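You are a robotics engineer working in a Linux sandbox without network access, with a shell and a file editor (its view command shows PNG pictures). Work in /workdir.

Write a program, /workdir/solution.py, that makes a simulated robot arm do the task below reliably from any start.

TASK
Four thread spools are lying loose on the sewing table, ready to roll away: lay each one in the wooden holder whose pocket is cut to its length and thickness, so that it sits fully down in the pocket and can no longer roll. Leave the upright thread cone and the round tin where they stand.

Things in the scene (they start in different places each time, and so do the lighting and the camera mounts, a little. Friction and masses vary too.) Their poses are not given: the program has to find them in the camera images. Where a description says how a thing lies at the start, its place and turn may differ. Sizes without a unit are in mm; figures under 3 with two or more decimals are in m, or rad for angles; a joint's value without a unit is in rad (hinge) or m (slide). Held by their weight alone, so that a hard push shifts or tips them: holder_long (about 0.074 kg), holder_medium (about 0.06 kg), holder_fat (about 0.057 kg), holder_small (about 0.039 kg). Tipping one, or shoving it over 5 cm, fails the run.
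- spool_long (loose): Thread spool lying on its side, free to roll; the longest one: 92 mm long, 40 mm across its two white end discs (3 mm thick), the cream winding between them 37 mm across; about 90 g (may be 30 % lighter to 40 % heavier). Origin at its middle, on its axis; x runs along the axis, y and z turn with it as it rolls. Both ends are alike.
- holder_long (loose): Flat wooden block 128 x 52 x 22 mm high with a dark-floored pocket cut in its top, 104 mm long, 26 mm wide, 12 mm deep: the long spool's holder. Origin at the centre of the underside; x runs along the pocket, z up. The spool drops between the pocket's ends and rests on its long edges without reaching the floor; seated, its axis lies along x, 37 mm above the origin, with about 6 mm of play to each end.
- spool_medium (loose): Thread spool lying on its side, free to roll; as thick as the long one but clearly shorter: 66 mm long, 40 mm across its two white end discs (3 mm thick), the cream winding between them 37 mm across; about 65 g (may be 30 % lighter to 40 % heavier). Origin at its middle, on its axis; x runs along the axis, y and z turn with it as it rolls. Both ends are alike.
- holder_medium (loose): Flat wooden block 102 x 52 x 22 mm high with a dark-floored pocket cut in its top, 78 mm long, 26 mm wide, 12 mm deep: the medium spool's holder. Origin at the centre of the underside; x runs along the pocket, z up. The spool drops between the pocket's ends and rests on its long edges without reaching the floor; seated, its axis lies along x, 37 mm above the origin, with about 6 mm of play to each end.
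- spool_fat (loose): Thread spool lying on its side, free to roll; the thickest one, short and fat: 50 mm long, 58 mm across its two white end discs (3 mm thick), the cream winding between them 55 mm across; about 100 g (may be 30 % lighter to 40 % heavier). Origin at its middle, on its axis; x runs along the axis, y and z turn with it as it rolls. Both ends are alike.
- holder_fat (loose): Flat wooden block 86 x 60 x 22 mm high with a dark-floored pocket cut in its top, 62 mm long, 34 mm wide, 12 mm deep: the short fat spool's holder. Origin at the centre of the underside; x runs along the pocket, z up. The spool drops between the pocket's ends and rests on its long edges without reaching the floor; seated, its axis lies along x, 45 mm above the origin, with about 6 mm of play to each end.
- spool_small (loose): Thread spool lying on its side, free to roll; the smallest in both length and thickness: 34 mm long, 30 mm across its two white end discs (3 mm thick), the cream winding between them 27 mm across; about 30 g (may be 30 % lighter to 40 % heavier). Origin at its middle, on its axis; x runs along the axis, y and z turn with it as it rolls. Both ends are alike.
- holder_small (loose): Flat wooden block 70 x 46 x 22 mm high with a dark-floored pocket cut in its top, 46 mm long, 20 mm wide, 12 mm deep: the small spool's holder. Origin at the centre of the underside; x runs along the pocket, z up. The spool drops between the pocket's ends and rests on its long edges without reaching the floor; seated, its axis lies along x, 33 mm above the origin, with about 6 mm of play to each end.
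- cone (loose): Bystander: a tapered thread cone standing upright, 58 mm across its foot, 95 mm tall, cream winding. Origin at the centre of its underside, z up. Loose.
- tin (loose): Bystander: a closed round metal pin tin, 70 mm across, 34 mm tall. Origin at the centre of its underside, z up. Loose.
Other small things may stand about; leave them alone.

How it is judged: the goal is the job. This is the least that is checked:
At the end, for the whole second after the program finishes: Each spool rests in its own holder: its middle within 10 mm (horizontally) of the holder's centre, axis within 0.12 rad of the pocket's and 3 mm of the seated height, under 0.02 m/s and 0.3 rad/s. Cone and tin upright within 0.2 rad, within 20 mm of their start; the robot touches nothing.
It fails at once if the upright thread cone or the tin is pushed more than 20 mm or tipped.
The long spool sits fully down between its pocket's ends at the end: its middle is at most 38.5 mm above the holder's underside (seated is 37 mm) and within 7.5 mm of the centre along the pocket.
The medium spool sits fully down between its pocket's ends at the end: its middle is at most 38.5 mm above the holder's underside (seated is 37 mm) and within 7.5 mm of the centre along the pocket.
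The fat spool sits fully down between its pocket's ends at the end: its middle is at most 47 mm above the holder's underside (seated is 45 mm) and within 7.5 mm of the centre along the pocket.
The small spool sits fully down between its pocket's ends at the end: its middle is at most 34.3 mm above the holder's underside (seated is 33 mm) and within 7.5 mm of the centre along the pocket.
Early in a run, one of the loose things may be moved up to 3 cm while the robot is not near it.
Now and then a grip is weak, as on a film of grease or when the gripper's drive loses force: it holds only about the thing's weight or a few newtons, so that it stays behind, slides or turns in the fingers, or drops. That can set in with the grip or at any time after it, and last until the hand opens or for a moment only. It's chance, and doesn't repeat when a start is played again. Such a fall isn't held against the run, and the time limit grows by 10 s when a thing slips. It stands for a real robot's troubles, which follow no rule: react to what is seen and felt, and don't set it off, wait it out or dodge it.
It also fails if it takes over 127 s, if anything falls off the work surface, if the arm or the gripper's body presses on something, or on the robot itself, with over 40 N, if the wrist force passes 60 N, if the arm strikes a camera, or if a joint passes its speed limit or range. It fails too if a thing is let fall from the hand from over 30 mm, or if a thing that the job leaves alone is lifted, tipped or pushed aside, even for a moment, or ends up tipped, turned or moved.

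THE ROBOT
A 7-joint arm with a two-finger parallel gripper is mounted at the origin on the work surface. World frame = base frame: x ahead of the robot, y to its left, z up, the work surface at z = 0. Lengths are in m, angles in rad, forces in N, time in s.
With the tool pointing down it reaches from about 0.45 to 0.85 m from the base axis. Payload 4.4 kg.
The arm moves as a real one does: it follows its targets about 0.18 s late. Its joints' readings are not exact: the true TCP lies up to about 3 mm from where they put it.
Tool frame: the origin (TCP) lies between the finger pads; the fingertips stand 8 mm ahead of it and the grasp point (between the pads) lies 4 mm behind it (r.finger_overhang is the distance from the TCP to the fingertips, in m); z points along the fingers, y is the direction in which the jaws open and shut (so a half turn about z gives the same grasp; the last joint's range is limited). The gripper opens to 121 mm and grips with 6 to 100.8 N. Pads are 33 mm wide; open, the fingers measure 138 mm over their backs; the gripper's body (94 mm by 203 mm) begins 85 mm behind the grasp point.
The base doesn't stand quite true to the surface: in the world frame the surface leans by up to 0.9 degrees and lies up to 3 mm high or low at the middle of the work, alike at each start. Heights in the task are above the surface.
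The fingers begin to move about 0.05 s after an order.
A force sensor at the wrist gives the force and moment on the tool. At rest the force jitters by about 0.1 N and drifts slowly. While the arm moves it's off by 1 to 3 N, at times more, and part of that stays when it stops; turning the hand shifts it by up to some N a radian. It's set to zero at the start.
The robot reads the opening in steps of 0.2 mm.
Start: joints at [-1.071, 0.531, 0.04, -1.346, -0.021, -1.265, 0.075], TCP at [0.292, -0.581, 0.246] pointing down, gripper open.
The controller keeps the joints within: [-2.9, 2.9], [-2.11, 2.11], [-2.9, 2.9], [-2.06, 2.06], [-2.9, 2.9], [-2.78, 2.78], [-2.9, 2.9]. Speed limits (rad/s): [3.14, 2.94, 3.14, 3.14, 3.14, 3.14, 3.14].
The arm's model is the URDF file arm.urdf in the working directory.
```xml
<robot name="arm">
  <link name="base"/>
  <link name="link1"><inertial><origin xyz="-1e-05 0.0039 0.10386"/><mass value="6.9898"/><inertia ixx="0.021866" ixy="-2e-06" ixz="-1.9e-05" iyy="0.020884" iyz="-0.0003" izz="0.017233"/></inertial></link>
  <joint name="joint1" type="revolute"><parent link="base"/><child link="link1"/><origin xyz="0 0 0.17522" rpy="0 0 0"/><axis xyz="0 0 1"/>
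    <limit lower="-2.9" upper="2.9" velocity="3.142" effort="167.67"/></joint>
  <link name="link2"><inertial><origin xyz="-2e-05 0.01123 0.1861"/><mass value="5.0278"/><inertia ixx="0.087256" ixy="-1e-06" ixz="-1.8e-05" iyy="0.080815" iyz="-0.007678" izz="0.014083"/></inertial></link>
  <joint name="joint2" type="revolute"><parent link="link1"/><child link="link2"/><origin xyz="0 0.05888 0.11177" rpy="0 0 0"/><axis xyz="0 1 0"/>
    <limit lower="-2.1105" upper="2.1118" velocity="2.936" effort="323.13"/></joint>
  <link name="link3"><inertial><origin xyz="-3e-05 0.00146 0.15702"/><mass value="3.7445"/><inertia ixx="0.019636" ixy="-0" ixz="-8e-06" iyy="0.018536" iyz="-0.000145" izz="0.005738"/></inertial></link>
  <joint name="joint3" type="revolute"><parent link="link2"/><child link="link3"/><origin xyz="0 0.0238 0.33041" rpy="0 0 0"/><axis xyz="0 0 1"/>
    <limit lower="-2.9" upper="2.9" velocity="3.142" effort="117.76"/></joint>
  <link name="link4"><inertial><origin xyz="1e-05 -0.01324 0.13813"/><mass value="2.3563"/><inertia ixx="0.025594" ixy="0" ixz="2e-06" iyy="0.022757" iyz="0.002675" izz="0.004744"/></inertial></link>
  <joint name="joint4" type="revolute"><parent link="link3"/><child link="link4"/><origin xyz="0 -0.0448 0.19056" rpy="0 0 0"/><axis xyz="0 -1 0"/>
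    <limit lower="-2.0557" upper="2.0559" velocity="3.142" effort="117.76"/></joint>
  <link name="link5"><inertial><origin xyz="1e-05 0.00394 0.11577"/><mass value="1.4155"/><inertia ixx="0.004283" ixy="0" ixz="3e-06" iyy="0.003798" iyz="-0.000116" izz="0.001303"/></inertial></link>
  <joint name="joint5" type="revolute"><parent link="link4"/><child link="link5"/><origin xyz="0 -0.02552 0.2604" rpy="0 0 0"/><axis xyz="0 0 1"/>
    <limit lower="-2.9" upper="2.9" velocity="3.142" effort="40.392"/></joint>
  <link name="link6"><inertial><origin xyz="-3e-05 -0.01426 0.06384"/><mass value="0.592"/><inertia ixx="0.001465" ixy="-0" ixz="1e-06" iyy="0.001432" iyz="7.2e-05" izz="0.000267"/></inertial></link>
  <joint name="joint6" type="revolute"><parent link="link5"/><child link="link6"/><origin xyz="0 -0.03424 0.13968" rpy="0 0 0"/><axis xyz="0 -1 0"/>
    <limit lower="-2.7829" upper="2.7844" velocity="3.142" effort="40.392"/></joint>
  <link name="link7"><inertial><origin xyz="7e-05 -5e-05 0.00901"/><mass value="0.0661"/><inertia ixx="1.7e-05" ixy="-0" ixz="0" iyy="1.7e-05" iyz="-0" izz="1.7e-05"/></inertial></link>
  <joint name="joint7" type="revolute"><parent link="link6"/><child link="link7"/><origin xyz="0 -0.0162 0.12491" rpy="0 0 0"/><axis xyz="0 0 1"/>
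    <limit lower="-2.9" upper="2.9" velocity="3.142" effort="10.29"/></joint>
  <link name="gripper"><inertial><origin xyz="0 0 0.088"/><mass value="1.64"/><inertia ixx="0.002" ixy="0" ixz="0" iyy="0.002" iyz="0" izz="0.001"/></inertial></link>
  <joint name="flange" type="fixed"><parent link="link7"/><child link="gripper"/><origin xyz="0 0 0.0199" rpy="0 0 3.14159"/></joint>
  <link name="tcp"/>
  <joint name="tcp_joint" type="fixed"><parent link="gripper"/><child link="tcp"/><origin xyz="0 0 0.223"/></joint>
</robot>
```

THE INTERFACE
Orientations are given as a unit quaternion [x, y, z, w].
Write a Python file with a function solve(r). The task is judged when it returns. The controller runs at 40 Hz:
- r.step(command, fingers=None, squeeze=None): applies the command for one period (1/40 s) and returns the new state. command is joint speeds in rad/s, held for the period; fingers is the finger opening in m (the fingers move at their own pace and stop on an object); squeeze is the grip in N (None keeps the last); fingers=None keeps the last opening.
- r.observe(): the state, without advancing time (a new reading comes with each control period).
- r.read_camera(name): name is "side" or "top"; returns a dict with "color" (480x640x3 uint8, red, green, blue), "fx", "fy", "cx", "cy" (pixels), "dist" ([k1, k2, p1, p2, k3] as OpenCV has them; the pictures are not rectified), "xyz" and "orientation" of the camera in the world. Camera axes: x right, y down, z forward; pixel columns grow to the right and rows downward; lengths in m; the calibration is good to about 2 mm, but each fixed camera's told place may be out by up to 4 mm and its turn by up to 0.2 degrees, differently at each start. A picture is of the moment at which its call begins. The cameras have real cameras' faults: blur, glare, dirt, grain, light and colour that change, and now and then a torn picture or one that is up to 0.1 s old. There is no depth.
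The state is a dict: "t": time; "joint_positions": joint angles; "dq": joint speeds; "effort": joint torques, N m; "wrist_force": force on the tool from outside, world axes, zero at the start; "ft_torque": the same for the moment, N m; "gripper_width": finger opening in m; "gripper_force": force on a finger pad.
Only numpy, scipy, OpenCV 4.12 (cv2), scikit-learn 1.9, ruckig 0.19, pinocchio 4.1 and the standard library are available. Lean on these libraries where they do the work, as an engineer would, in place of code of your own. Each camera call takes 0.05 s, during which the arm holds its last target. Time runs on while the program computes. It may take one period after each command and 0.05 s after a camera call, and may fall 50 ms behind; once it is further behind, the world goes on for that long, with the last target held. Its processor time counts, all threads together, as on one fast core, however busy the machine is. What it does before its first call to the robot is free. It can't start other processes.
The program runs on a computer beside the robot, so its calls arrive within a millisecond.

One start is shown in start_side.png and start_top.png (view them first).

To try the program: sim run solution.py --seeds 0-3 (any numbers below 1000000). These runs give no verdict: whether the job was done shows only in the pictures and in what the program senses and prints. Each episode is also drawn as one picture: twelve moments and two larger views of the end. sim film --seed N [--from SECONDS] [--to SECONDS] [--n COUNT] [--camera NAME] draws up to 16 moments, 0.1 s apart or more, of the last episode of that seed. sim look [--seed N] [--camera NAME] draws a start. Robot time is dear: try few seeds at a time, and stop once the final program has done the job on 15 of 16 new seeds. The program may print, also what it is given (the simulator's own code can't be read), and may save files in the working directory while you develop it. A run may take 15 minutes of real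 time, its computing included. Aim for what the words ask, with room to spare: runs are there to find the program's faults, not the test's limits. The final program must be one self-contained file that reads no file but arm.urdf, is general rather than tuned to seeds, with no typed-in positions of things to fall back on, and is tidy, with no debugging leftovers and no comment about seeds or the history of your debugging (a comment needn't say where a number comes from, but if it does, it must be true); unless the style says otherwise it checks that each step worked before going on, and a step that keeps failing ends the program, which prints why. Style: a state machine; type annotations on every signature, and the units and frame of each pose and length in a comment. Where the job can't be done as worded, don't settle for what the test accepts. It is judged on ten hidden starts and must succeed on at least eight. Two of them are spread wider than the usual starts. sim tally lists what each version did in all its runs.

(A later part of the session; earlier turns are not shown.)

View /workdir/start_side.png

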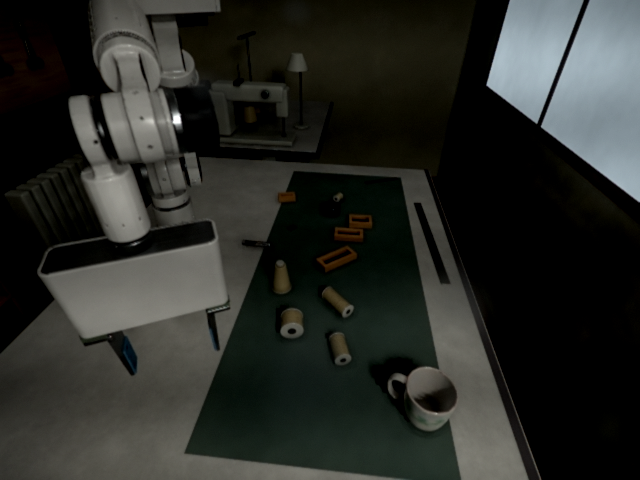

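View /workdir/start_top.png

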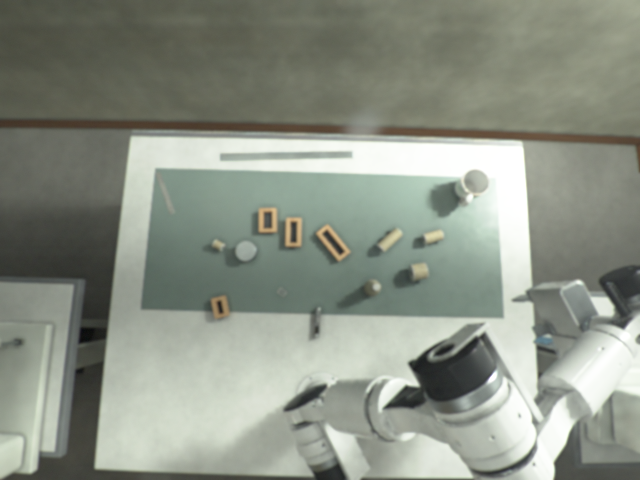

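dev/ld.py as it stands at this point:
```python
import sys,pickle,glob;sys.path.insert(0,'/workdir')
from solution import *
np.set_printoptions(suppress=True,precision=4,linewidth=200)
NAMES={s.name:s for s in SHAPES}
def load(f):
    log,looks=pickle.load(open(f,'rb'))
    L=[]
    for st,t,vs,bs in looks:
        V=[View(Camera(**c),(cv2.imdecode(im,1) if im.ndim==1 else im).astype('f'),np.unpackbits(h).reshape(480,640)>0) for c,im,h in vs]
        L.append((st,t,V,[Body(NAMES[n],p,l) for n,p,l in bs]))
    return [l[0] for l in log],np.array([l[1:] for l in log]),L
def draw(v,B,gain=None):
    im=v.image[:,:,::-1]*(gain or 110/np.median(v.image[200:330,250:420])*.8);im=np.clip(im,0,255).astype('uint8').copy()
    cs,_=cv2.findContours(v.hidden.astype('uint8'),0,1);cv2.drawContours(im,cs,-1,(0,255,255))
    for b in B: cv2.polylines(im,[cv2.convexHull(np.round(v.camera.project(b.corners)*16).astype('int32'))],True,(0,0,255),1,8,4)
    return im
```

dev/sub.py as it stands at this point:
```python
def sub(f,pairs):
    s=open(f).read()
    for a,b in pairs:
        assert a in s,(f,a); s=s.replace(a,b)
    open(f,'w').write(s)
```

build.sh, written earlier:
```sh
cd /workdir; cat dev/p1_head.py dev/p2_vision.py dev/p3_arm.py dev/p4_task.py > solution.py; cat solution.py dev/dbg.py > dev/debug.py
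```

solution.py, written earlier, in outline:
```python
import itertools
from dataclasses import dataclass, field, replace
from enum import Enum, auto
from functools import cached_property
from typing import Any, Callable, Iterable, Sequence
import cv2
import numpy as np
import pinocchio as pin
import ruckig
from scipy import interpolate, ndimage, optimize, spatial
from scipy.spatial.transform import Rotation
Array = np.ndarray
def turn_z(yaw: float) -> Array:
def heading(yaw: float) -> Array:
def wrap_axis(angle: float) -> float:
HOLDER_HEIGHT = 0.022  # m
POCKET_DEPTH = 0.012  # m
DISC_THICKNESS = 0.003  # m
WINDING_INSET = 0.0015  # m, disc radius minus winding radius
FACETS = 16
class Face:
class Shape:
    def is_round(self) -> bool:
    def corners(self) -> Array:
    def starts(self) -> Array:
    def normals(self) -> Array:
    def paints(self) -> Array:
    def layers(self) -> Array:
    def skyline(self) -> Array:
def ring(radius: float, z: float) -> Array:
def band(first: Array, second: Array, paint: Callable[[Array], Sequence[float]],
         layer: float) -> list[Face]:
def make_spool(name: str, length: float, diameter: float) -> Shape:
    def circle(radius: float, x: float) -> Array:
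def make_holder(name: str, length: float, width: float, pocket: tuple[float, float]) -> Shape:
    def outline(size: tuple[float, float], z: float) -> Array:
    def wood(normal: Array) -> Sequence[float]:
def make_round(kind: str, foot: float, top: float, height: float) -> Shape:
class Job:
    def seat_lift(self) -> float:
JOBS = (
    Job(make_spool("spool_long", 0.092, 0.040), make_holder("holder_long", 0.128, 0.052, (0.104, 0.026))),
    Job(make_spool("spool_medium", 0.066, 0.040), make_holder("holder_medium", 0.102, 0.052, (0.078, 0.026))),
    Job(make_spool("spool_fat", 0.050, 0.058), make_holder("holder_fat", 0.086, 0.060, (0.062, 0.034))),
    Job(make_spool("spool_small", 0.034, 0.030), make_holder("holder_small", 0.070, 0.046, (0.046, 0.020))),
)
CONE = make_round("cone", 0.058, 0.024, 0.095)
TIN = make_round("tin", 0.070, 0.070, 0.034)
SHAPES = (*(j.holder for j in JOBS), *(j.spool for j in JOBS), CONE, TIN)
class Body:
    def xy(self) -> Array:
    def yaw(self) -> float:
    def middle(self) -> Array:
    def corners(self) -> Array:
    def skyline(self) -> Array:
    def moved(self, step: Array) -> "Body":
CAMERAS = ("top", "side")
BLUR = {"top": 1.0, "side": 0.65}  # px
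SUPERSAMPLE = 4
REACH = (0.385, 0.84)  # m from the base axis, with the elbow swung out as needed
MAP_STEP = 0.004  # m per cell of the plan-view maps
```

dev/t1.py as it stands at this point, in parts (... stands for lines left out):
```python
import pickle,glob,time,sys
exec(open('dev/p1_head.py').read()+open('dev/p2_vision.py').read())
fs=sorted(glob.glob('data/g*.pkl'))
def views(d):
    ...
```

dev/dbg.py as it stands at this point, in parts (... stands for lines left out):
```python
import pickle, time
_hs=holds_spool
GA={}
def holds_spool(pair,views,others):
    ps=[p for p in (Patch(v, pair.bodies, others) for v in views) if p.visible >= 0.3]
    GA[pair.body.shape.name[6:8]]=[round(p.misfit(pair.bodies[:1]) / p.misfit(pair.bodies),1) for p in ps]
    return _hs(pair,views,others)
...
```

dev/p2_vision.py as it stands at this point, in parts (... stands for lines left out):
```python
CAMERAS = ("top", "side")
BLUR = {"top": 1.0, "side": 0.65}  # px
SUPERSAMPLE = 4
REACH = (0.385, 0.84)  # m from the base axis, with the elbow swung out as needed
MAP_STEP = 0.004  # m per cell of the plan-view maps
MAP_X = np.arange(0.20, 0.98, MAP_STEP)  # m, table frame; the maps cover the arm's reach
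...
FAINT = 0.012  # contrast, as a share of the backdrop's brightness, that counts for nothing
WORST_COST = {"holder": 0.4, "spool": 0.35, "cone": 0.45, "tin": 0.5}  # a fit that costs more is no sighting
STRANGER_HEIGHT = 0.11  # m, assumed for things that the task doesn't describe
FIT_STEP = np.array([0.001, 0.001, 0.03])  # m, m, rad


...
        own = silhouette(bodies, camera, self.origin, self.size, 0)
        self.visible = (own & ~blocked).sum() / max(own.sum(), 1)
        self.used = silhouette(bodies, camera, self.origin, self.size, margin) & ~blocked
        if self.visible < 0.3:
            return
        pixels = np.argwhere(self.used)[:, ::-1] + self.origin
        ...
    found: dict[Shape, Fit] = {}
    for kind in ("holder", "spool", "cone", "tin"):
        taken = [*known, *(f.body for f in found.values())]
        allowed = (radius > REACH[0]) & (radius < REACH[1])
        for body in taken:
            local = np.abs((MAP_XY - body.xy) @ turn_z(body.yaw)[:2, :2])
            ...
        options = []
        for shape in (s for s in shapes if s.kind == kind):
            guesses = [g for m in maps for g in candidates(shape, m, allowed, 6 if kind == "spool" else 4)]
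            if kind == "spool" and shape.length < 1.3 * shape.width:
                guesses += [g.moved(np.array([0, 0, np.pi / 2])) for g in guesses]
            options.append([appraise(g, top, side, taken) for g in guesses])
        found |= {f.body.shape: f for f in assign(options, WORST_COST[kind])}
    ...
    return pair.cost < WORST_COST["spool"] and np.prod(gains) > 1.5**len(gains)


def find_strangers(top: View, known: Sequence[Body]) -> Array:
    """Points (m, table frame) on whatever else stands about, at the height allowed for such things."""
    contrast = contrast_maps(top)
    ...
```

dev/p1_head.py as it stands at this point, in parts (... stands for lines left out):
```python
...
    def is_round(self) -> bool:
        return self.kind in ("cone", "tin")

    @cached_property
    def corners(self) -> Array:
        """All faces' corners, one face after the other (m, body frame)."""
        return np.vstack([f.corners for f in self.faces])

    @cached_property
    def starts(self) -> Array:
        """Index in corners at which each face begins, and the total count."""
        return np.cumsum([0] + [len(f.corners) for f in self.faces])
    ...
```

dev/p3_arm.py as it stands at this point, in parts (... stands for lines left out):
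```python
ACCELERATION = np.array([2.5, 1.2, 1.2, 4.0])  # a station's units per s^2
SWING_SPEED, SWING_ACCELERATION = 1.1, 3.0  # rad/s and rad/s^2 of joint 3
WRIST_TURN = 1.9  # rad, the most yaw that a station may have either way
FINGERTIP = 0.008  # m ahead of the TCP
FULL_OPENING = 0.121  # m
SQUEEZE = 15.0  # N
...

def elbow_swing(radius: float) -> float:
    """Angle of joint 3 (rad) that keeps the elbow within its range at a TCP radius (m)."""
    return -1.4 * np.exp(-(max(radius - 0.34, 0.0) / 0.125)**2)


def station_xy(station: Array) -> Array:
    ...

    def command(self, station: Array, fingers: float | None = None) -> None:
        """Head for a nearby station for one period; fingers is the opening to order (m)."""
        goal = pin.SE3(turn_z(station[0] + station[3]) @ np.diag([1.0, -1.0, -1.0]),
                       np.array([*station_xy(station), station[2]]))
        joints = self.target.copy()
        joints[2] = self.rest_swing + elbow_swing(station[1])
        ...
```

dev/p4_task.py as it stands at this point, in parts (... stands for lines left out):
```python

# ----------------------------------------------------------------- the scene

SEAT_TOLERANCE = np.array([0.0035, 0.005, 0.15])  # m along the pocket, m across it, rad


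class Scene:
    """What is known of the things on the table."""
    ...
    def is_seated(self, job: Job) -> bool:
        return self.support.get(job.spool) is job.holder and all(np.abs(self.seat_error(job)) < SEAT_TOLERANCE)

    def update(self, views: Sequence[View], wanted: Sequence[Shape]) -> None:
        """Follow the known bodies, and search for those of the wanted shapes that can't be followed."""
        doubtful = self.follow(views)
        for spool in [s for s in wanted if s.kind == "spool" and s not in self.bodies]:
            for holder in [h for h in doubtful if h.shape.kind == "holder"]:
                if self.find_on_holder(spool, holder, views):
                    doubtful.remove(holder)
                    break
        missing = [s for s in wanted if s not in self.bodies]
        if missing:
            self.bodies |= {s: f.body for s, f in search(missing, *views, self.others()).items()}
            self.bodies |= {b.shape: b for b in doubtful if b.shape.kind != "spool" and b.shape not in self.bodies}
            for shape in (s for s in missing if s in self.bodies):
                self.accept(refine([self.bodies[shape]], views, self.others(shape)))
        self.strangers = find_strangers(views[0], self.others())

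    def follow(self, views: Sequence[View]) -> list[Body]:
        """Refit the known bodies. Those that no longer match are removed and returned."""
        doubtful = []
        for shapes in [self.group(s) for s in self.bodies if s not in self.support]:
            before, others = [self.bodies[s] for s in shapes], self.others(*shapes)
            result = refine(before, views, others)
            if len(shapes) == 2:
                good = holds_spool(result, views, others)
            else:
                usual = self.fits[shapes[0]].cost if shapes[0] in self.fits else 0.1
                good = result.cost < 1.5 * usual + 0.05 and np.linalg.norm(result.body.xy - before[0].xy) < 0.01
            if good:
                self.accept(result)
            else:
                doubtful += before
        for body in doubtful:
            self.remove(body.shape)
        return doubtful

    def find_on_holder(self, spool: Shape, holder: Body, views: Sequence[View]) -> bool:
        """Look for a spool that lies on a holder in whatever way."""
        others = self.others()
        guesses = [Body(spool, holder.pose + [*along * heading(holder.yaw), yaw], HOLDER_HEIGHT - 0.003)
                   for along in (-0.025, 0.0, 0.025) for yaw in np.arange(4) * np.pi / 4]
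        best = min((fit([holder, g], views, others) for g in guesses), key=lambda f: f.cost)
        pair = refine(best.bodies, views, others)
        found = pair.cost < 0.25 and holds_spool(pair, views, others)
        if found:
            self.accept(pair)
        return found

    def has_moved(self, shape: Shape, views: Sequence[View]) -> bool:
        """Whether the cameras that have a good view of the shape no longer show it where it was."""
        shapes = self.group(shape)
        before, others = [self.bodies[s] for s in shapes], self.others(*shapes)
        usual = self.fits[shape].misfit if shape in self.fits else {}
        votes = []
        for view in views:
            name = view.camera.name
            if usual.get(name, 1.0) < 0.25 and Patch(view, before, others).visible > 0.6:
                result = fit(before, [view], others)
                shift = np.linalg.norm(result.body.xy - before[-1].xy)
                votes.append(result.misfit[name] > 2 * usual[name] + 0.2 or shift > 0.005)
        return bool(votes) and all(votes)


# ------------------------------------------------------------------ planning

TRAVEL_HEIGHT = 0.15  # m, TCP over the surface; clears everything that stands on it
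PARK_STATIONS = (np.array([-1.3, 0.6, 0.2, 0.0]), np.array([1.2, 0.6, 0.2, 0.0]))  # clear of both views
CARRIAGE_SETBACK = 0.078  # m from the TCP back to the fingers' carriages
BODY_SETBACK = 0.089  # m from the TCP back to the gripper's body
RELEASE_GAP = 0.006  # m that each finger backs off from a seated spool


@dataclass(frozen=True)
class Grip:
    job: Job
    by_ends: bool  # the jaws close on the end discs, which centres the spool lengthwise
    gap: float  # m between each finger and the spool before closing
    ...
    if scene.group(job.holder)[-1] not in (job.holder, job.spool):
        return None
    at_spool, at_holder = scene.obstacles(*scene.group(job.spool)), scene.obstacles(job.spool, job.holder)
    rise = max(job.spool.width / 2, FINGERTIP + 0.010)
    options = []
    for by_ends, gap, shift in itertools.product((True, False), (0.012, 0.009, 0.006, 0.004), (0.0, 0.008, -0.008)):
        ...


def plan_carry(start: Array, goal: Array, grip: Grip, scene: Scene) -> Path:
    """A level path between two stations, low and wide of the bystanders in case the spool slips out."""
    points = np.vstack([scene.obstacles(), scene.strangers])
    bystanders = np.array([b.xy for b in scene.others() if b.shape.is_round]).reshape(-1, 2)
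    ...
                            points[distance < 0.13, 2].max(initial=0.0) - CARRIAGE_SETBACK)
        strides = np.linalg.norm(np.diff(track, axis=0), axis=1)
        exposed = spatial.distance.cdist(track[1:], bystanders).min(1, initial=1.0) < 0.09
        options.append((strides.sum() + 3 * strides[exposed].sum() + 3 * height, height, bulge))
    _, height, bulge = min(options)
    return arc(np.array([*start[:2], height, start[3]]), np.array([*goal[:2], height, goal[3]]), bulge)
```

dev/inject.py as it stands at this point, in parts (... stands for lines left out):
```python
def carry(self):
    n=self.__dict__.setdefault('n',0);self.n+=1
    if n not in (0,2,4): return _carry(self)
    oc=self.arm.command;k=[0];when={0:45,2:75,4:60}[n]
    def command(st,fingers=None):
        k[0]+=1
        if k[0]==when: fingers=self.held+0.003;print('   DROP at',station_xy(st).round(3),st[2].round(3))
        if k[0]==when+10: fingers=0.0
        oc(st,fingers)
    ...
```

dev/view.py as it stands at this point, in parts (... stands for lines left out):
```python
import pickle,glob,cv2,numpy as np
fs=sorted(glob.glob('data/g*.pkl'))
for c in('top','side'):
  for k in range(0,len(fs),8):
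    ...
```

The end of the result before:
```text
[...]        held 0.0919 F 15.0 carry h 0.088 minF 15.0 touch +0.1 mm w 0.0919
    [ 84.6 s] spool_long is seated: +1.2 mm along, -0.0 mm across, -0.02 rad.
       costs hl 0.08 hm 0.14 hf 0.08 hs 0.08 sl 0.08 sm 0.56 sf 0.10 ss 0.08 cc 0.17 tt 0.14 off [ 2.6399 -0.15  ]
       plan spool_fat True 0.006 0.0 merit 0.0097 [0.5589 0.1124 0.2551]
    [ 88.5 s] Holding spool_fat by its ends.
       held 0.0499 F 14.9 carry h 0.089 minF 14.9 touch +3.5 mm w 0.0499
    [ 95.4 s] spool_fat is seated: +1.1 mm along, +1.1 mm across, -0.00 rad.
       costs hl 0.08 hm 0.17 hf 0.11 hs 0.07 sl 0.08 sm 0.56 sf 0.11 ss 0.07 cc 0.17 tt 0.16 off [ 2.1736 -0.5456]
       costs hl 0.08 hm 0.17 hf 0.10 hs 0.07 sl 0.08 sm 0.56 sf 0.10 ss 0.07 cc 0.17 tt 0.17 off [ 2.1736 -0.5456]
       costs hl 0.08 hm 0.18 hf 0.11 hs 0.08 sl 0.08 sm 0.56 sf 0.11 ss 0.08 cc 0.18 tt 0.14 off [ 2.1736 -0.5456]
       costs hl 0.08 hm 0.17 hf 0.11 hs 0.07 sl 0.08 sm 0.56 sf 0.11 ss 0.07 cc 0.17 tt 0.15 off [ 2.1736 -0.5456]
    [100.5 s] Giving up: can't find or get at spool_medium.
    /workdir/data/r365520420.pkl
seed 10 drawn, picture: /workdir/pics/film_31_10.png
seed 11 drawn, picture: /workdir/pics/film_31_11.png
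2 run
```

```bash
cd /workdir; cat > dev/a8.py <<'E'
from ld import *
f=sys.argv[1];S,A,L=load(f);L=[l for l in L if l[0]=='LOOK']
idx=[int(x) for x in sys.argv[2:]];rows=[]
for i in idx:
    st,t,V,B=L[i];B=L[i+1][3] if 0 else B
    a=cv2.resize(draw(V[0],[])[160:350,160:500],None,fx=2,fy=2,interpolation=cv2.INTER_CUBIC);b=cv2.resize(draw(V[1],[],min(230/np.percentile(V[1].image[170:360,250:420],99.5),8))[160:350,220:440],None,fx=2,fy=2,interpolation=cv2.INTER_CUBIC)
    cv2.putText(a,'%.1f'%t,(5,20),0,.7,(0,0,255),2);rows.append(np.hstack([a,b]))
    print(t,[(b.shape.name,b.pose.round(3),b.lift) for b in B if b.shape.kind=='spool'])
cv2.imwrite('dev/z.png',np.vstack(rows))
E
python dev/a8.py data/r371087383.pkl 1 3 5 6 -1; cp dev/z.png dev/z2.png;  python dev/a8.py data/r365520420.pkl 3 5 6 7 -1
```

View /workdir/dev/z2.png

View /workdir/dev/z.png

```text
14.3083 [('spool_medium', array([ 0.502, -0.459,  3.02 ]), 0.0), ('spool_fat', array([ 0.646, -0.056,  1.409]), 0.0), ('spool_small', array([ 0.383, -0.231,  1.175]), 0.0)]
36.925 [('spool_small', array([ 0.383, -0.231,  1.175]), 0.0), ('spool_long', array([0.373, 0.063, 2.178]), 0.0), ('spool_medium', array([0.652, 0.169, 2.565]), np.float64(0.017198684153570665))]
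59.1833 [('spool_long', array([0.373, 0.063, 2.178]), 0.0), ('spool_medium', array([0.652, 0.17 , 2.57 ]), np.float64(0.017198684153570665)), ('spool_small', array([0.511, 0.421, 2.768]), np.float64(0.018180339887498946))]
67.7417 [('spool_long', array([0.373, 0.063, 2.178]), 0.0), ('spool_medium', array([0.652, 0.17 , 2.57 ]), np.float64(0.017198684153570665)), ('spool_small', array([0.511, 0.421, 2.768]), np.float64(0.018180339887498946)), ('spool_fat', array([0.306, 0.365, 2.882]), np.float64(0.01649468024894146))]
101.9417 [('spool_long', array([0.373, 0.063, 2.178]), 0.0), ('spool_medium', array([0.652, 0.17 , 2.57 ]), np.float64(0.017198684153570665)), ('spool_small', array([0.511, 0.421, 2.768]), np.float64(0.018180339887498946)), ('spool_fat', array([0.301, 0.347, 2.389]), np.float64(0.01649468024894146))]
39.025 [('spool_small', array([0.604, 0.306, 0.355]), 0.0), ('spool_long', array([ 0.49 , -0.392,  0.674]), 0.0), ('spool_medium', array([0.523, 0.159, 0.276]), np.float64(0.017198684153570665)), ('spool_fat', array([0.557, 0.062, 0.157]), np.float64(0.01649468024894146))]
60.9833 [('spool_medium', array([0.521, 0.163, 0.291]), np.float64(0.017198684153570665)), ('spool_fat', array([0.563, 0.116, 0.301]), 0.0), ('spool_small', array([ 0.601, -0.093,  3.032]), np.float64(0.018180339887498946))]
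68.6 [('spool_medium', array([0.52 , 0.163, 0.306]), np.float64(0.017198684153570665)), ('spool_small', array([ 0.602, -0.093,  3.021]), np.float64(0.018180339887498946)), ('spool_long', array([ 0.65 , -0.251,  1.568]), 0.0)]
71.7333 [('spool_small', array([ 0.601, -0.093,  3.028]), np.float64(0.018180339887498946)), ('spool_long', array([ 0.65 , -0.251,  1.568]), 0.0), ('spool_medium', array([0.49 , 0.151, 1.859]), 0.0)]
100.3 [('spool_small', array([ 0.602, -0.092,  3.011]), np.float64(0.018180339887498946)), ('spool_medium', array([0.49 , 0.151, 1.859]), 0.0), ('spool_long', array([ 0.477, -0.03 ,  2.555]), np.float64(0.017198684153570665)), ('spool_fat', array([0.559, 0.056, 0.173]), np.float64(0.01649468024894146))]
```

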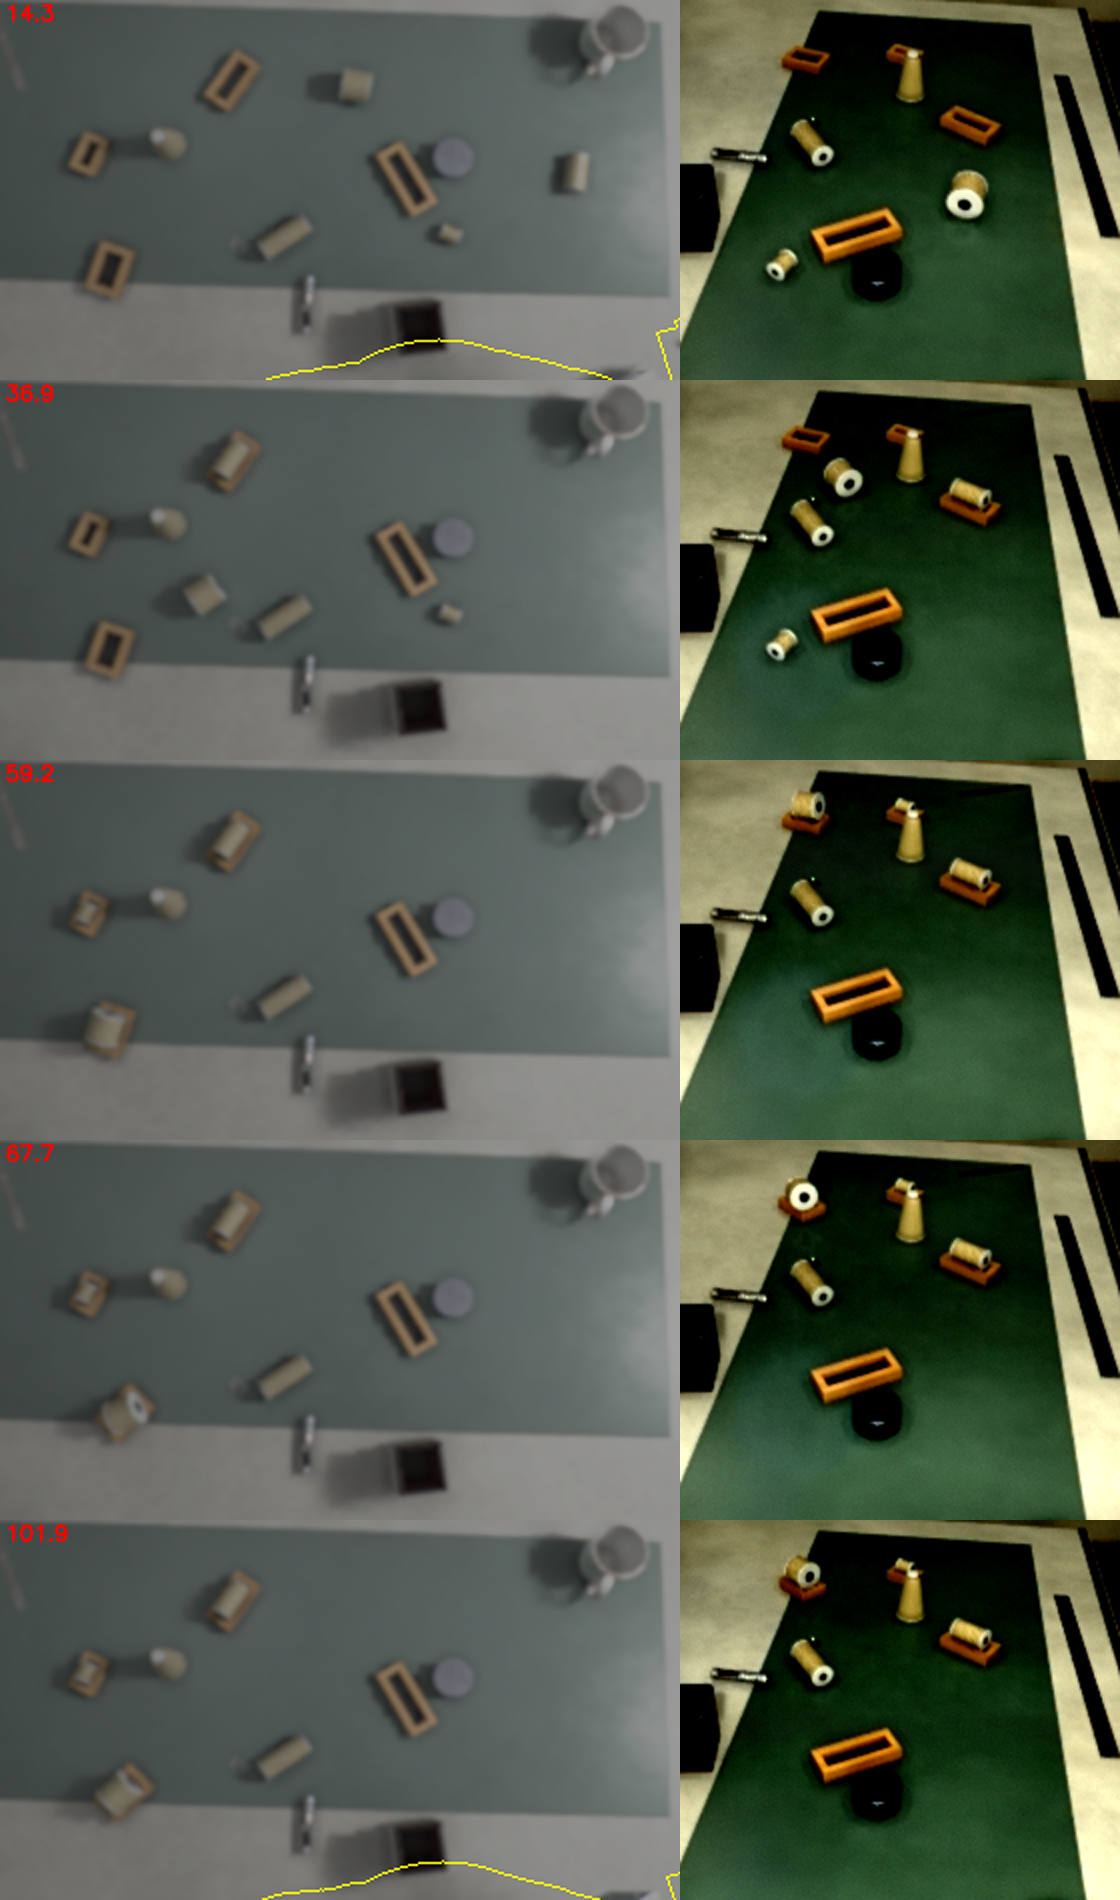

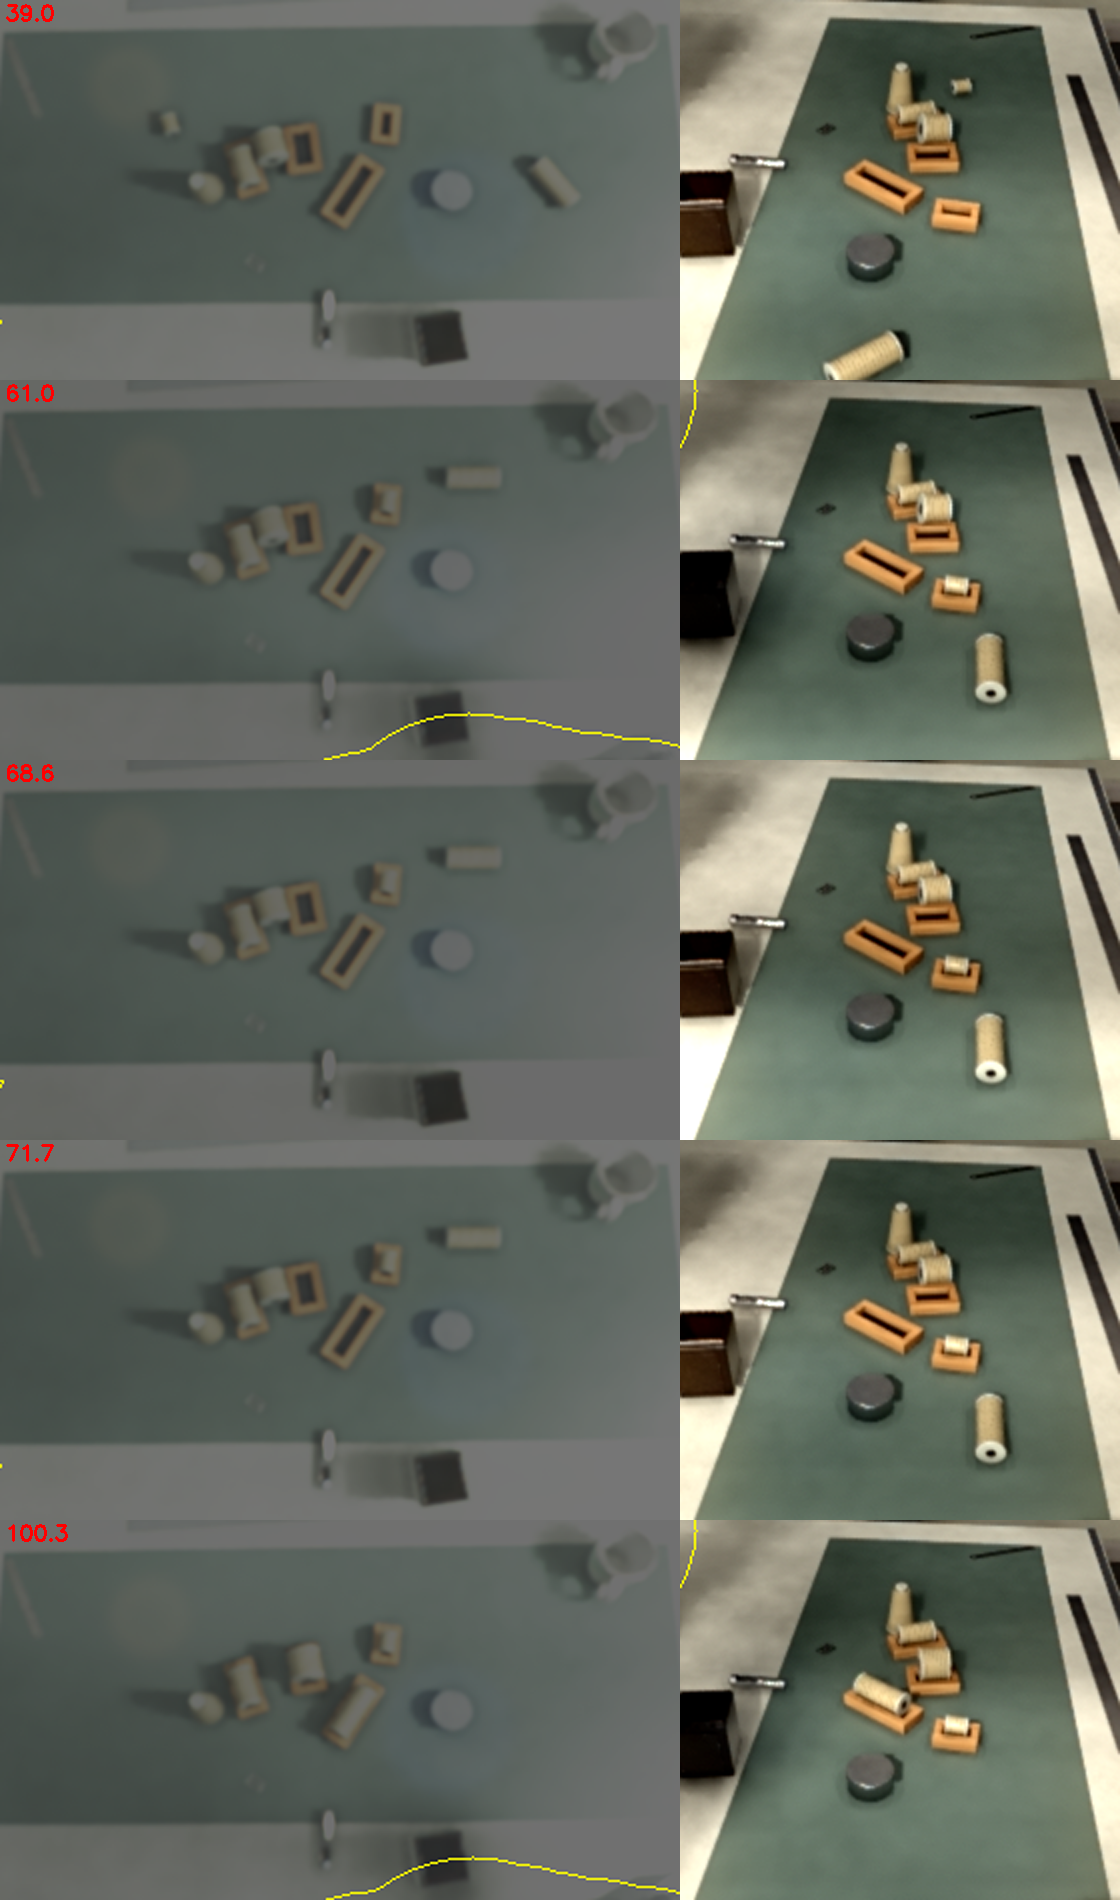

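```bash
cd /workdir; python - <<'E'
import sys;sys.path.insert(0,'dev')
from sub import sub
s=open('dev/p2_vision.py').read()
a=s.index("def holds_spool");b=s.index("def find_strangers")
s=s[:a]+'''def spool_evidence(pair: Fit, views: Sequence[View], others: Sequence[Body]) -> float:
    """How many times better a fitted (holder, spool) pair explains the views than the empty holder."""
    patches = [p for p in (Patch(v, pair.bodies, others) for v in views) if p.visible >= MIN_VISIBLE]
    gains = [p.misfit(pair.bodies[:1]) / p.misfit(pair.bodies) for p in patches]
    return float(np.prod(gains)**(1 / max(len(gains), 1)))


'''+s[b:]
s=s.replace("visible >= 0.3","visible >= MIN_VISIBLE").replace("visible < 0.3","visible < MIN_VISIBLE")
open('dev/p2_vision.py','w').write(s)
sub('dev/p2_vision.py',[("FIT_STEP =","MIN_VISIBLE = 0.3  # share of a body that a camera must see to be of use\nFIT_STEP ="),
("REACH = (0.385, 0.84)  # m from the base axis, with the elbow swung out as needed","REACH = (0.35, 0.84)  # m from the base axis: where the hand can work, and so where things are sought"),
("allowed = (radius > REACH[0]) & (radius < REACH[1])","allowed = (radius > REACH[0] + (0.0 if kind == \"spool\" else 0.035)) & (radius < REACH[1])"),
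('if kind == "spool" and shape.length < 1.3 * shape.width:','if shape.is_stubby:'),
("g.moved(np.array([0, 0, np.pi / 2]))","g.moved(QUARTER_TURN)"),
("FIT_STEP = np","QUARTER_TURN = np.array([0.0, 0.0, np.pi / 2])  # m, m, rad\nFIT_STEP = np"),
])
sub('dev/p1_head.py',[('''    @cached_property
    def corners(self) -> Array:
        """All faces''','''    @property
    def is_stubby(self) -> bool:
        """A spool that looks much the same when turned by a quarter."""
        return self.kind == "spool" and self.length < 1.3 * self.width

    @cached_property
    def corners(self) -> Array:
        """All faces''')])
sub('dev/p3_arm.py',[('''    return -1.4 * np.exp(-(max(radius - 0.34, 0.0) / 0.125)**2)
''','''    return -1.4 * np.exp(-((max(radius, UPRIGHT_RADIUS) - 0.34) / 0.125)**2)


def tool_lean(radius: float) -> float:
    """How far (rad) the tool must point towards the base to reach a TCP radius (m)."""
    return max(UPRIGHT_RADIUS - radius, 0.0) / WRIST_LENGTH
'''),
("FINGERTIP =","UPRIGHT_RADIUS = 0.395  # m; nearer the base axis the elbow's swing alone doesn't do\nWRIST_LENGTH = 0.368  # m from joint 6 to the TCP\nFINGERTIP ="),
('''        goal = pin.SE3(turn_z(station[0] + station[3]) @ np.diag([1.0, -1.0, -1.0]),
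''','''        lean = pin.exp3(np.array([0.0, tool_lean(station[1]), 0.0]))
        goal = pin.SE3(turn_z(station[0]) @ lean @ turn_z(station[3]) @ np.diag([1.0, -1.0, -1.0]),
''')])
s=open('dev/p4_task.py').read()
a=s.index("    def update(");b=s.index("    def has_moved")
s=s[:a]+'''    def update(self, views: Sequence[View], wanted: Sequence[Shape]) -> None:
        """Follow the known bodies, and search for those of the wanted shapes that can't be followed."""
        self.find(wanted, views)  # first, as a dropped spool spoils its neighbours' fits
        doubtful = self.follow(views)
        if doubtful:
            unsure = [s for s in wanted if s.kind == "spool" and s not in self.support
                      and (s not in self.fits or self.fits[s].cost > 0.15)]
            for spool, holder in itertools.product(unsure, doubtful):
                if holder.shape.kind == "holder" and holder.shape not in self.bodies and spool not in self.support:
                    self.find_on_holder(spool, holder, views)
            self.find(wanted, views)
            self.bodies |= {b.shape: b for b in doubtful if b.shape.kind != "spool" and b.shape not in self.bodies}
        self.strangers = find_strangers(views[0], self.others())

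    def find(self, wanted: Sequence[Shape], views: Sequence[View]) -> None:
        """Search for those of the wanted shapes that aren't known."""
        missing = [s for s in wanted if s not in self.bodies]
        found = [f.body for f in search(missing, *views, self.others()).values()] if missing else []
        for body in found:
            others = [*self.others(), *(b for b in found if b is not body)]
            propped = body.shape.kind == "spool" and any(
                b.shape.kind == "holder" and spatial.distance.cdist(b.skyline[:, :2], body.skyline[:, :2]).min() < 0.005
                for b in others)
            lifts = (0.0, HOLDER_HEIGHT / 2, HOLDER_HEIGHT) if propped else (0.0,)
            result = min((refine([replace(body, lift=z)], views, others) for z in lifts), key=lambda f: f.cost)
            if result.cost < WORST_COST[body.shape.kind]:
                self.accept(result)

    def follow(self, views: Sequence[View]) -> list[Body]:
        """Refit the known bodies. Those that no longer match are removed and returned."""
        doubtful = []
        for shapes in [self.group(s) for s in self.bodies if s not in self.support]:
            before = [self.bodies[s] for s in shapes]
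            if not (self.follow_pair if len(shapes) == 2 else self.follow_single)(*before, views):
                doubtful += before
        for body in doubtful:
            self.remove(body.shape)
        return doubtful

    def follow_single(self, body: Body, views: Sequence[View]) -> bool:
        """Refit a body that stands alone; False if it no longer matches."""
        result = refine([body], views, self.others(body.shape))
        usual = self.fits[body.shape].cost if body.shape in self.fits else 0.1
        good = (result.cost < min(1.5 * usual + 0.05, WORST_COST[body.shape.kind])
                and np.linalg.norm(result.body.xy - body.xy) < 0.01)
        if good:
            self.accept(result)
        return good

    def follow_pair(self, holder: Body, spool: Body, views: Sequence[View]) -> bool:
        """Refit a holder with a spool on it; False if the spool isn't there."""
        others = self.others(holder.shape, spool.shape)
        result = refine([holder, spool], views, others)
        last = self.fits[spool.shape]
        if spool.shape.is_stubby and not last.misfit:
            crosswise = refine([holder, spool.moved(QUARTER_TURN)], views, others)
            result = crosswise if crosswise.cost < 0.75 * result.cost else result
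        evidence = spool_evidence(result, views, others)
        if evidence > PAIR_EVIDENCE and result.cost < min(2 * last.cost + 0.05, 0.45):
            self.accept(result)
            return True
        return bool(last.misfit) and evidence > 1.2  # seen before, and merely hard to make out now

    def find_on_holder(self, spool: Shape, holder: Body, views: Sequence[View]) -> None:
        """Look for a spool that lies on a holder in whatever way."""
        others = self.others(spool)
        guesses = [Body(spool, holder.pose + [*along * heading(holder.yaw), yaw], HOLDER_HEIGHT - 0.003)
                   for along in (-0.025, 0.0, 0.025) for yaw in np.arange(4) * np.pi / 4]
        best = min((fit([holder, g], views, others) for g in guesses), key=lambda f: f.cost)
        pair = refine(best.bodies, views, others)
        if pair.cost < 0.25 and spool_evidence(pair, views, others) > PAIR_EVIDENCE:
            self.accept(pair)

'''+s[b:]
open('dev/p4_task.py','w').write(s)
sub('dev/p4_task.py',[("m across it, rad\n","m across it, rad\nPAIR_EVIDENCE = 1.5  # the least spool_evidence that shows a spool on a holder\n"),
("rise = max(job.spool.width / 2, FINGERTIP + 0.010)","rise = max(job.spool.width / 2, FINGERTIP + 0.010 + tool_lean(np.linalg.norm(spool.xy)) * FULL_OPENING / 2)"),
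("""        options.append((strides.sum() + 3 * strides[exposed].sum()""","""        exposed |= np.abs(stations[1:, 1] - np.mean(REACH)) > 0.13
        options.append((strides.sum() + 3 * strides[exposed].sum()"""),
('''"""A level path between two stations, low and wide of the bystanders in case the spool slips out."""''','''"""A level path between two stations.

    In case the spool slips out, it keeps low, wide of the bystanders and well within reach.
    """'''),
])
s=open('dev/dbg.py').read()
a=s.index("_hs=");b=s.index("def solve")
s=s[:a]+"""_hs=spool_evidence
GA={}
def spool_evidence(pair,views,others):
    GA[pair.body.shape.name[6:8]]=e=round(_hs(pair,views,others),2)
    return e
"""+s[b:]
open('dev/dbg.py','w').write(s)
sub('dev/inject.py',[("when+10","when+5"),("self.held+0.003","self.held+0.004"),("{0:45,2:75,4:60}","{0:50,2:60,4:45}"),("(0,2,4)","(0,2)")])
E
sh dev/build.sh; cat dev/debug.py dev/inject.py > dev/debug_drop.py
cat > dev/a9.py <<'E'
from ld import *
import solution as so
# junk level: what is found when the real spool is masked as already known
so.WORST_COST['spool']=.9
for f in sorted(glob.glob('data/g*.pkl')):
    d=pickle.load(open(f,'rb'))
    V=[View(Calibration().camera(c,d[c][0]),np.mean([x['color'] for x in d[c]],0).astype('f'),np.zeros((480,640),bool)) for c in CAMERAS]
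    F=search(SHAPES,*V,[]);B=[x.body for x in F.values()]
    print([round(F[j.spool].cost,2) for j in JOBS],[(round(x.cost,2),x.body.xy.round(2)) for j in JOBS for x in search([j.spool],*V,B).values()])
E
cat > dev/a10.py <<'E'
from ld import *
S,A,L=load(sys.argv[1]);L=[l for l in L if l[0]=='LOOK']
sc=Scene();i0=int(sys.argv[2])
sc.bodies={b.shape:b for b in L[i0][3]}
for j in JOBS:
    if j.spool in sc.bodies and sc.bodies[j.spool].lift>0: sc.accept(Fit([sc.bodies[j.holder],sc.bodies[j.spool]],{}))
for st,t,V,B in L[i0:]:
    sc.update(V,SHAPES)
    print(t,[(s.name[6:8],sc.bodies[s].pose.round(3),round(sc.bodies[s].lift,3),round(sc.fits[s].cost,2),sc.is_seated(j)) for j in JOBS if (s:=j.spool) in sc.bodies])
E
OMP_NUM_THREADS=1 python dev/a9.py; python dev/a10.py data/r365520420.pkl 2; python dev/a10.py data/r371087383.pkl 4
```

```text
[0.06, 0.06, 0.03, 0.08] [(0.39, array([0.33, 0.65])), (0.4, array([0.32, 0.65])), (0.45, array([0.35, 0.14])), (0.32, array([0.65, 0.56]))]
[0.03, 0.04, 0.05, 0.03] [(0.53, array([0.31, 0.67])), (0.56, array([0.32, 0.65])), (0.56, array([0.31, 0.66])), (0.34, array([0.64, 0.56]))]
[0.07, 0.03, 0.13, 0.09] [(0.4, array([0.34, 0.65])), (0.46, array([0.32, 0.65])), (0.51, array([0.31, 0.66])), (0.29, array([0.36, 0.14]))]
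[0.04, 0.03, 0.04, 0.03] [(0.48, array([0.33, 0.66])), (0.5, array([0.31, 0.66])), (0.48, array([0.3 , 0.67])), (0.38, array([0.64, 0.56]))]
[0.02, 0.06, 0.04, 0.02] [(0.34, array([0.33, 0.65])), (0.38, array([0.32, 0.65])), (0.43, array([0.31, 0.65])), (0.32, array([0.35, 0.14]))]
[0.03, 0.05, 0.07, 0.05] [(0.48, array([0.33, 0.64])), (0.47, array([0.31, 0.65])), (0.46, array([ 0.38, -0.66])), (0.34, array([0.35, 0.14]))]
[0.03, 0.03, 0.03, 0.05] [(0.39, array([0.33, 0.64])), (0.38, array([0.31, 0.64])), (0.42, array([ 0.37, -0.67])), (0.36, array([0.64, 0.56]))]
[0.02, 0.03, 0.05, 0.04] [(0.36, array([0.33, 0.64])), (0.35, array([0.32, 0.65])), (0.54, array([0.31, 0.65])), (0.33, array([0.64, 0.56]))]
[0.04, 0.03, 0.04, 0.03] [(0.38, array([0.34, 0.65])), (0.42, array([0.32, 0.65])), (0.5, array([0.31, 0.65])), (0.34, array([0.65, 0.56]))]
[0.06, 0.04, 0.08, 0.05] [(0.54, array([0.33, 0.65])), (0.55, array([0.33, 0.65])), (0.58, array([0.31, 0.66])), (0.48, array([0.36, 0.14]))]
[0.02, 0.07, 0.04, 0.05] [(0.35, array([0.34, 0.65])), (0.41, array([0.32, 0.65])), (0.47, array([0.31, 0.65])), (0.3, array([0.65, 0.56]))]
[0.14, 0.12, 0.18, 0.06] [(0.39, array([0.33, 0.65])), (0.43, array([0.31, 0.65])), (0.49, array([0.31, 0.65])), (0.32, array([0.35, 0.14]))]
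[0.04, 0.03, 0.03, 0.03] [(0.53, array([0.33, 0.65])), (0.57, array([0.32, 0.65])), (0.49, array([0.36, 0.14])), (0.31, array([0.35, 0.15]))]
[0.04, 0.05, 0.1, 0.05] [(0.46, array([ 0.38, -0.66])), (0.5, array([ 0.38, -0.66])), (0.41, array([ 0.38, -0.66])), (0.34, array([0.35, 0.14]))]
[0.02, 0.03, 0.04, 0.04] [(0.57, array([0.33, 0.65])), (0.6, array([0.31, 0.65])), (0.54, array([0.36, 0.14])), (0.34, array([0.64, 0.56]))]
[0.02, 0.05, 0.03, 0.06] [(0.45, array([0.32, 0.65])), (0.45, array([0.31, 0.65])), (0.48, array([0.3 , 0.66])), (0.33, array([0.64, 0.56]))]
25.8333 [('lo', array([ 0.49 , -0.392,  0.674]), 0.0, 0.09, False), ('me', array([0.523, 0.159, 0.273]), np.float64(0.017), 0.07, True), ('fa', array([ 0.551, -0.283,  2.535]), 0.0, 0.12, False), ('sm', array([0.604, 0.306, 0.355]), 0.0, 0.08, False)]
39.025 [('lo', array([ 0.49 , -0.392,  0.674]), 0.0, 0.05, False), ('me', array([0.523, 0.159, 0.273]), np.float64(0.017), 0.07, True), ('fa', array([0.563, 0.108, 0.205]), 0.0, 0.09, False), ('sm', array([0.604, 0.306, 0.355]), 0.0, 0.05, False)]
51.375 [('lo', array([ 0.49 , -0.392,  0.674]), 0.0, 0.11, False), ('me', array([0.522, 0.162, 0.256]), np.float64(0.017), 0.12, True), ('fa', array([0.563, 0.115, 0.286]), 0.0, 0.13, False), ('sm', array([ 0.602, -0.094,  3.028]), 0.019, 0.1, True)]
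60.9833 [('lo', array([ 0.65 , -0.251,  1.571]), 0.0, 0.09, False), ('me', array([0.521, 0.163, 0.308]), np.float64(0.017), 0.1, True), ('fa', array([0.562, 0.117, 0.315]), 0.0, 0.11, False), ('sm', array([ 0.602, -0.094,  3.025]), 0.019, 0.08, True)]
68.6 [('lo', array([ 0.65 , -0.251,  1.572]), 0.0, 0.11, False), ('me', array([0.52 , 0.164, 0.322]), np.float64(0.017), 0.08, True), ('fa', array([0.559, 0.113, 0.273]), 0.0, 0.1, False), ('sm', array([ 0.602, -0.094,  3.016]), 0.019, 0.09, True)]
71.7333 [('lo', array([ 0.65 , -0.251,  1.571]), 0.0, 0.06, False), ('me', array([0.521, 0.164, 0.305]), np.float64(0.017), 0.1, True), ('fa', array([0.558, 0.113, 0.247]), 0.0, 0.09, False), ('sm', array([ 0.602, -0.093,  2.989]), 0.019, 0.07, True)]
84.35 [('lo', array([ 0.477, -0.03 ,  2.549]), 0.019, 0.08, True), ('me', array([0.521, 0.164, 0.305]), np.float64(0.017), 0.08, True), ('fa', array([0.559, 0.112, 0.238]), 0.0, 0.1, False), ('sm', array([ 0.602, -0.093,  2.989]), 0.019, 0.08, True)]
95.125 [('lo', array([ 0.477, -0.03 ,  2.549]), 0.019, 0.08, True), ('me', array([0.52 , 0.164, 0.328]), np.float64(0.017), 0.09, True), ('fa', array([0.559, 0.054, 0.175]), 0.019, 0.1, True), ('sm', array([ 0.602, -0.093,  2.989]), 0.019, 0.07, True)]
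96.0333 [('lo', array([ 0.477, -0.03 ,  2.549]), 0.019, 0.08, True), ('me', array([0.52 , 0.164, 0.312]), np.float64(0.017), 0.09, True), ('fa', array([0.559, 0.054, 0.175]), 0.019, 0.1, True), ('sm', array([ 0.602, -0.093,  2.989]), 0.019, 0.07, True)]
99.3917 [('lo', array([ 0.477, -0.03 ,  2.549]), 0.019, 0.08, True), ('me', array([0.52 , 0.164, 0.312]), np.float64(0.017), 0.08, True), ('fa', array([0.559, 0.054, 0.172]), 0.019, 0.1, True), ('sm', array([ 0.602, -0.093,  2.989]), 0.019, 0.08, True)]
100.3 [('lo', array([ 0.477, -0.03 ,  2.549]), 0.019, 0.08, True), ('me', array([0.52 , 0.164, 0.308]), np.float64(0.017), 0.08, True), ('fa', array([0.559, 0.054, 0.172]), 0.019, 0.1, True), ('sm', array([ 0.602, -0.093,  3.004]), 0.019, 0.07, True)]
51.0583 [('lo', array([0.373, 0.063, 2.178]), 0.0, 0.03, False), ('me', array([0.652, 0.17 , 2.57 ]), np.float64(0.017), 0.05, True), ('fa', array([0.408, 0.204, 2.215]), 0.0, 0.03, False), ('sm', array([0.511, 0.421, 2.772]), np.float64(0.018), 0.06, True)]
59.1833 [('lo', array([0.373, 0.063, 2.178]), 0.0, 0.03, False), ('me', array([0.652, 0.17 , 2.57 ]), np.float64(0.017), 0.05, True), ('fa', array([0.308, 0.371, 2.895]), 0.019, 0.09, False), ('sm', array([0.511, 0.421, 2.77 ]), np.float64(0.018), 0.06, True)]
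67.7417 [('lo', array([0.373, 0.063, 2.178]), 0.0, 0.03, False), ('me', array([0.652, 0.17 , 2.57 ]), np.float64(0.017), 0.05, True), ('fa', array([0.308, 0.371, 2.895]), 0.019, 0.09, False), ('sm', array([0.511, 0.421, 2.769]), np.float64(0.018), 0.06, True)]
71.3833 [('lo', array([0.373, 0.063, 2.178]), 0.0, 0.03, False), ('me', array([0.652, 0.17 , 2.564]), np.float64(0.017), 0.05, True), ('fa', array([0.308, 0.371, 2.895]), 0.019, 0.09, False), ('sm', array([0.511, 0.421, 2.769]), np.float64(0.018), 0.06, True)]
81.8 [('lo', array([0.373, 0.063, 2.178]), 0.0, 0.03, False), ('me', array([0.652, 0.17 , 2.564]), np.float64(0.017), 0.05, True), ('fa', array([0.308, 0.371, 2.895]), 0.019, 0.09, False), ('sm', array([0.511, 0.421, 2.769]), np.float64(0.018), 0.07, True)]
85.4 [('lo', array([0.373, 0.063, 2.178]), 0.0, 0.03, False), ('me', array([0.652, 0.17 , 2.564]), np.float64(0.017), 0.05, True), ('fa', array([0.308, 0.371, 2.895]), 0.019, 0.09, False), ('sm', array([0.511, 0.421, 2.769]), np.float64(0.018), 0.07, True)]
96.7583 [('lo', array([0.373, 0.063, 2.178]), 0.0, 0.03, False), ('me', array([0.652, 0.17 , 2.564]), np.float64(0.017), 0.05, True), ('fa', array([0.303, 0.35 , 2.354]), 0.019, 0.12, True), ('sm', array([0.511, 0.421, 2.765]), np.float64(0.018), 0.06, True)]
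97.6417 [('lo', array([0.373, 0.063, 2.178]), 0.0, 0.03, False), ('me', array([0.652, 0.17 , 2.564]), np.float64(0.017), 0.05, True), ('fa', array([0.302, 0.344, 2.377]), 0.019, 0.09, True), ('sm', array([0.511, 0.421, 2.765]), np.float64(0.018), 0.07, True)]
101.0417 [('lo', array([0.373, 0.063, 2.178]), 0.0, 0.03, False), ('me', array([0.652, 0.17 , 2.564]), np.float64(0.017), 0.05, True), ('fa', array([0.302, 0.344, 2.379]), 0.019, 0.09, True), ('sm', array([0.511, 0.421, 2.765]), np.float64(0.018), 0.07, True)]
101.9417 [('lo', array([0.373, 0.063, 2.178]), 0.0, 0.03, False), ('me', array([0.652, 0.17 , 2.564]), np.float64(0.017), 0.06, True), ('fa', array([0.302, 0.344, 2.379]), 0.019, 0.09, True), ('sm', array([0.511, 0.421, 2.765]), np.float64(0.018), 0.07, True)]
```

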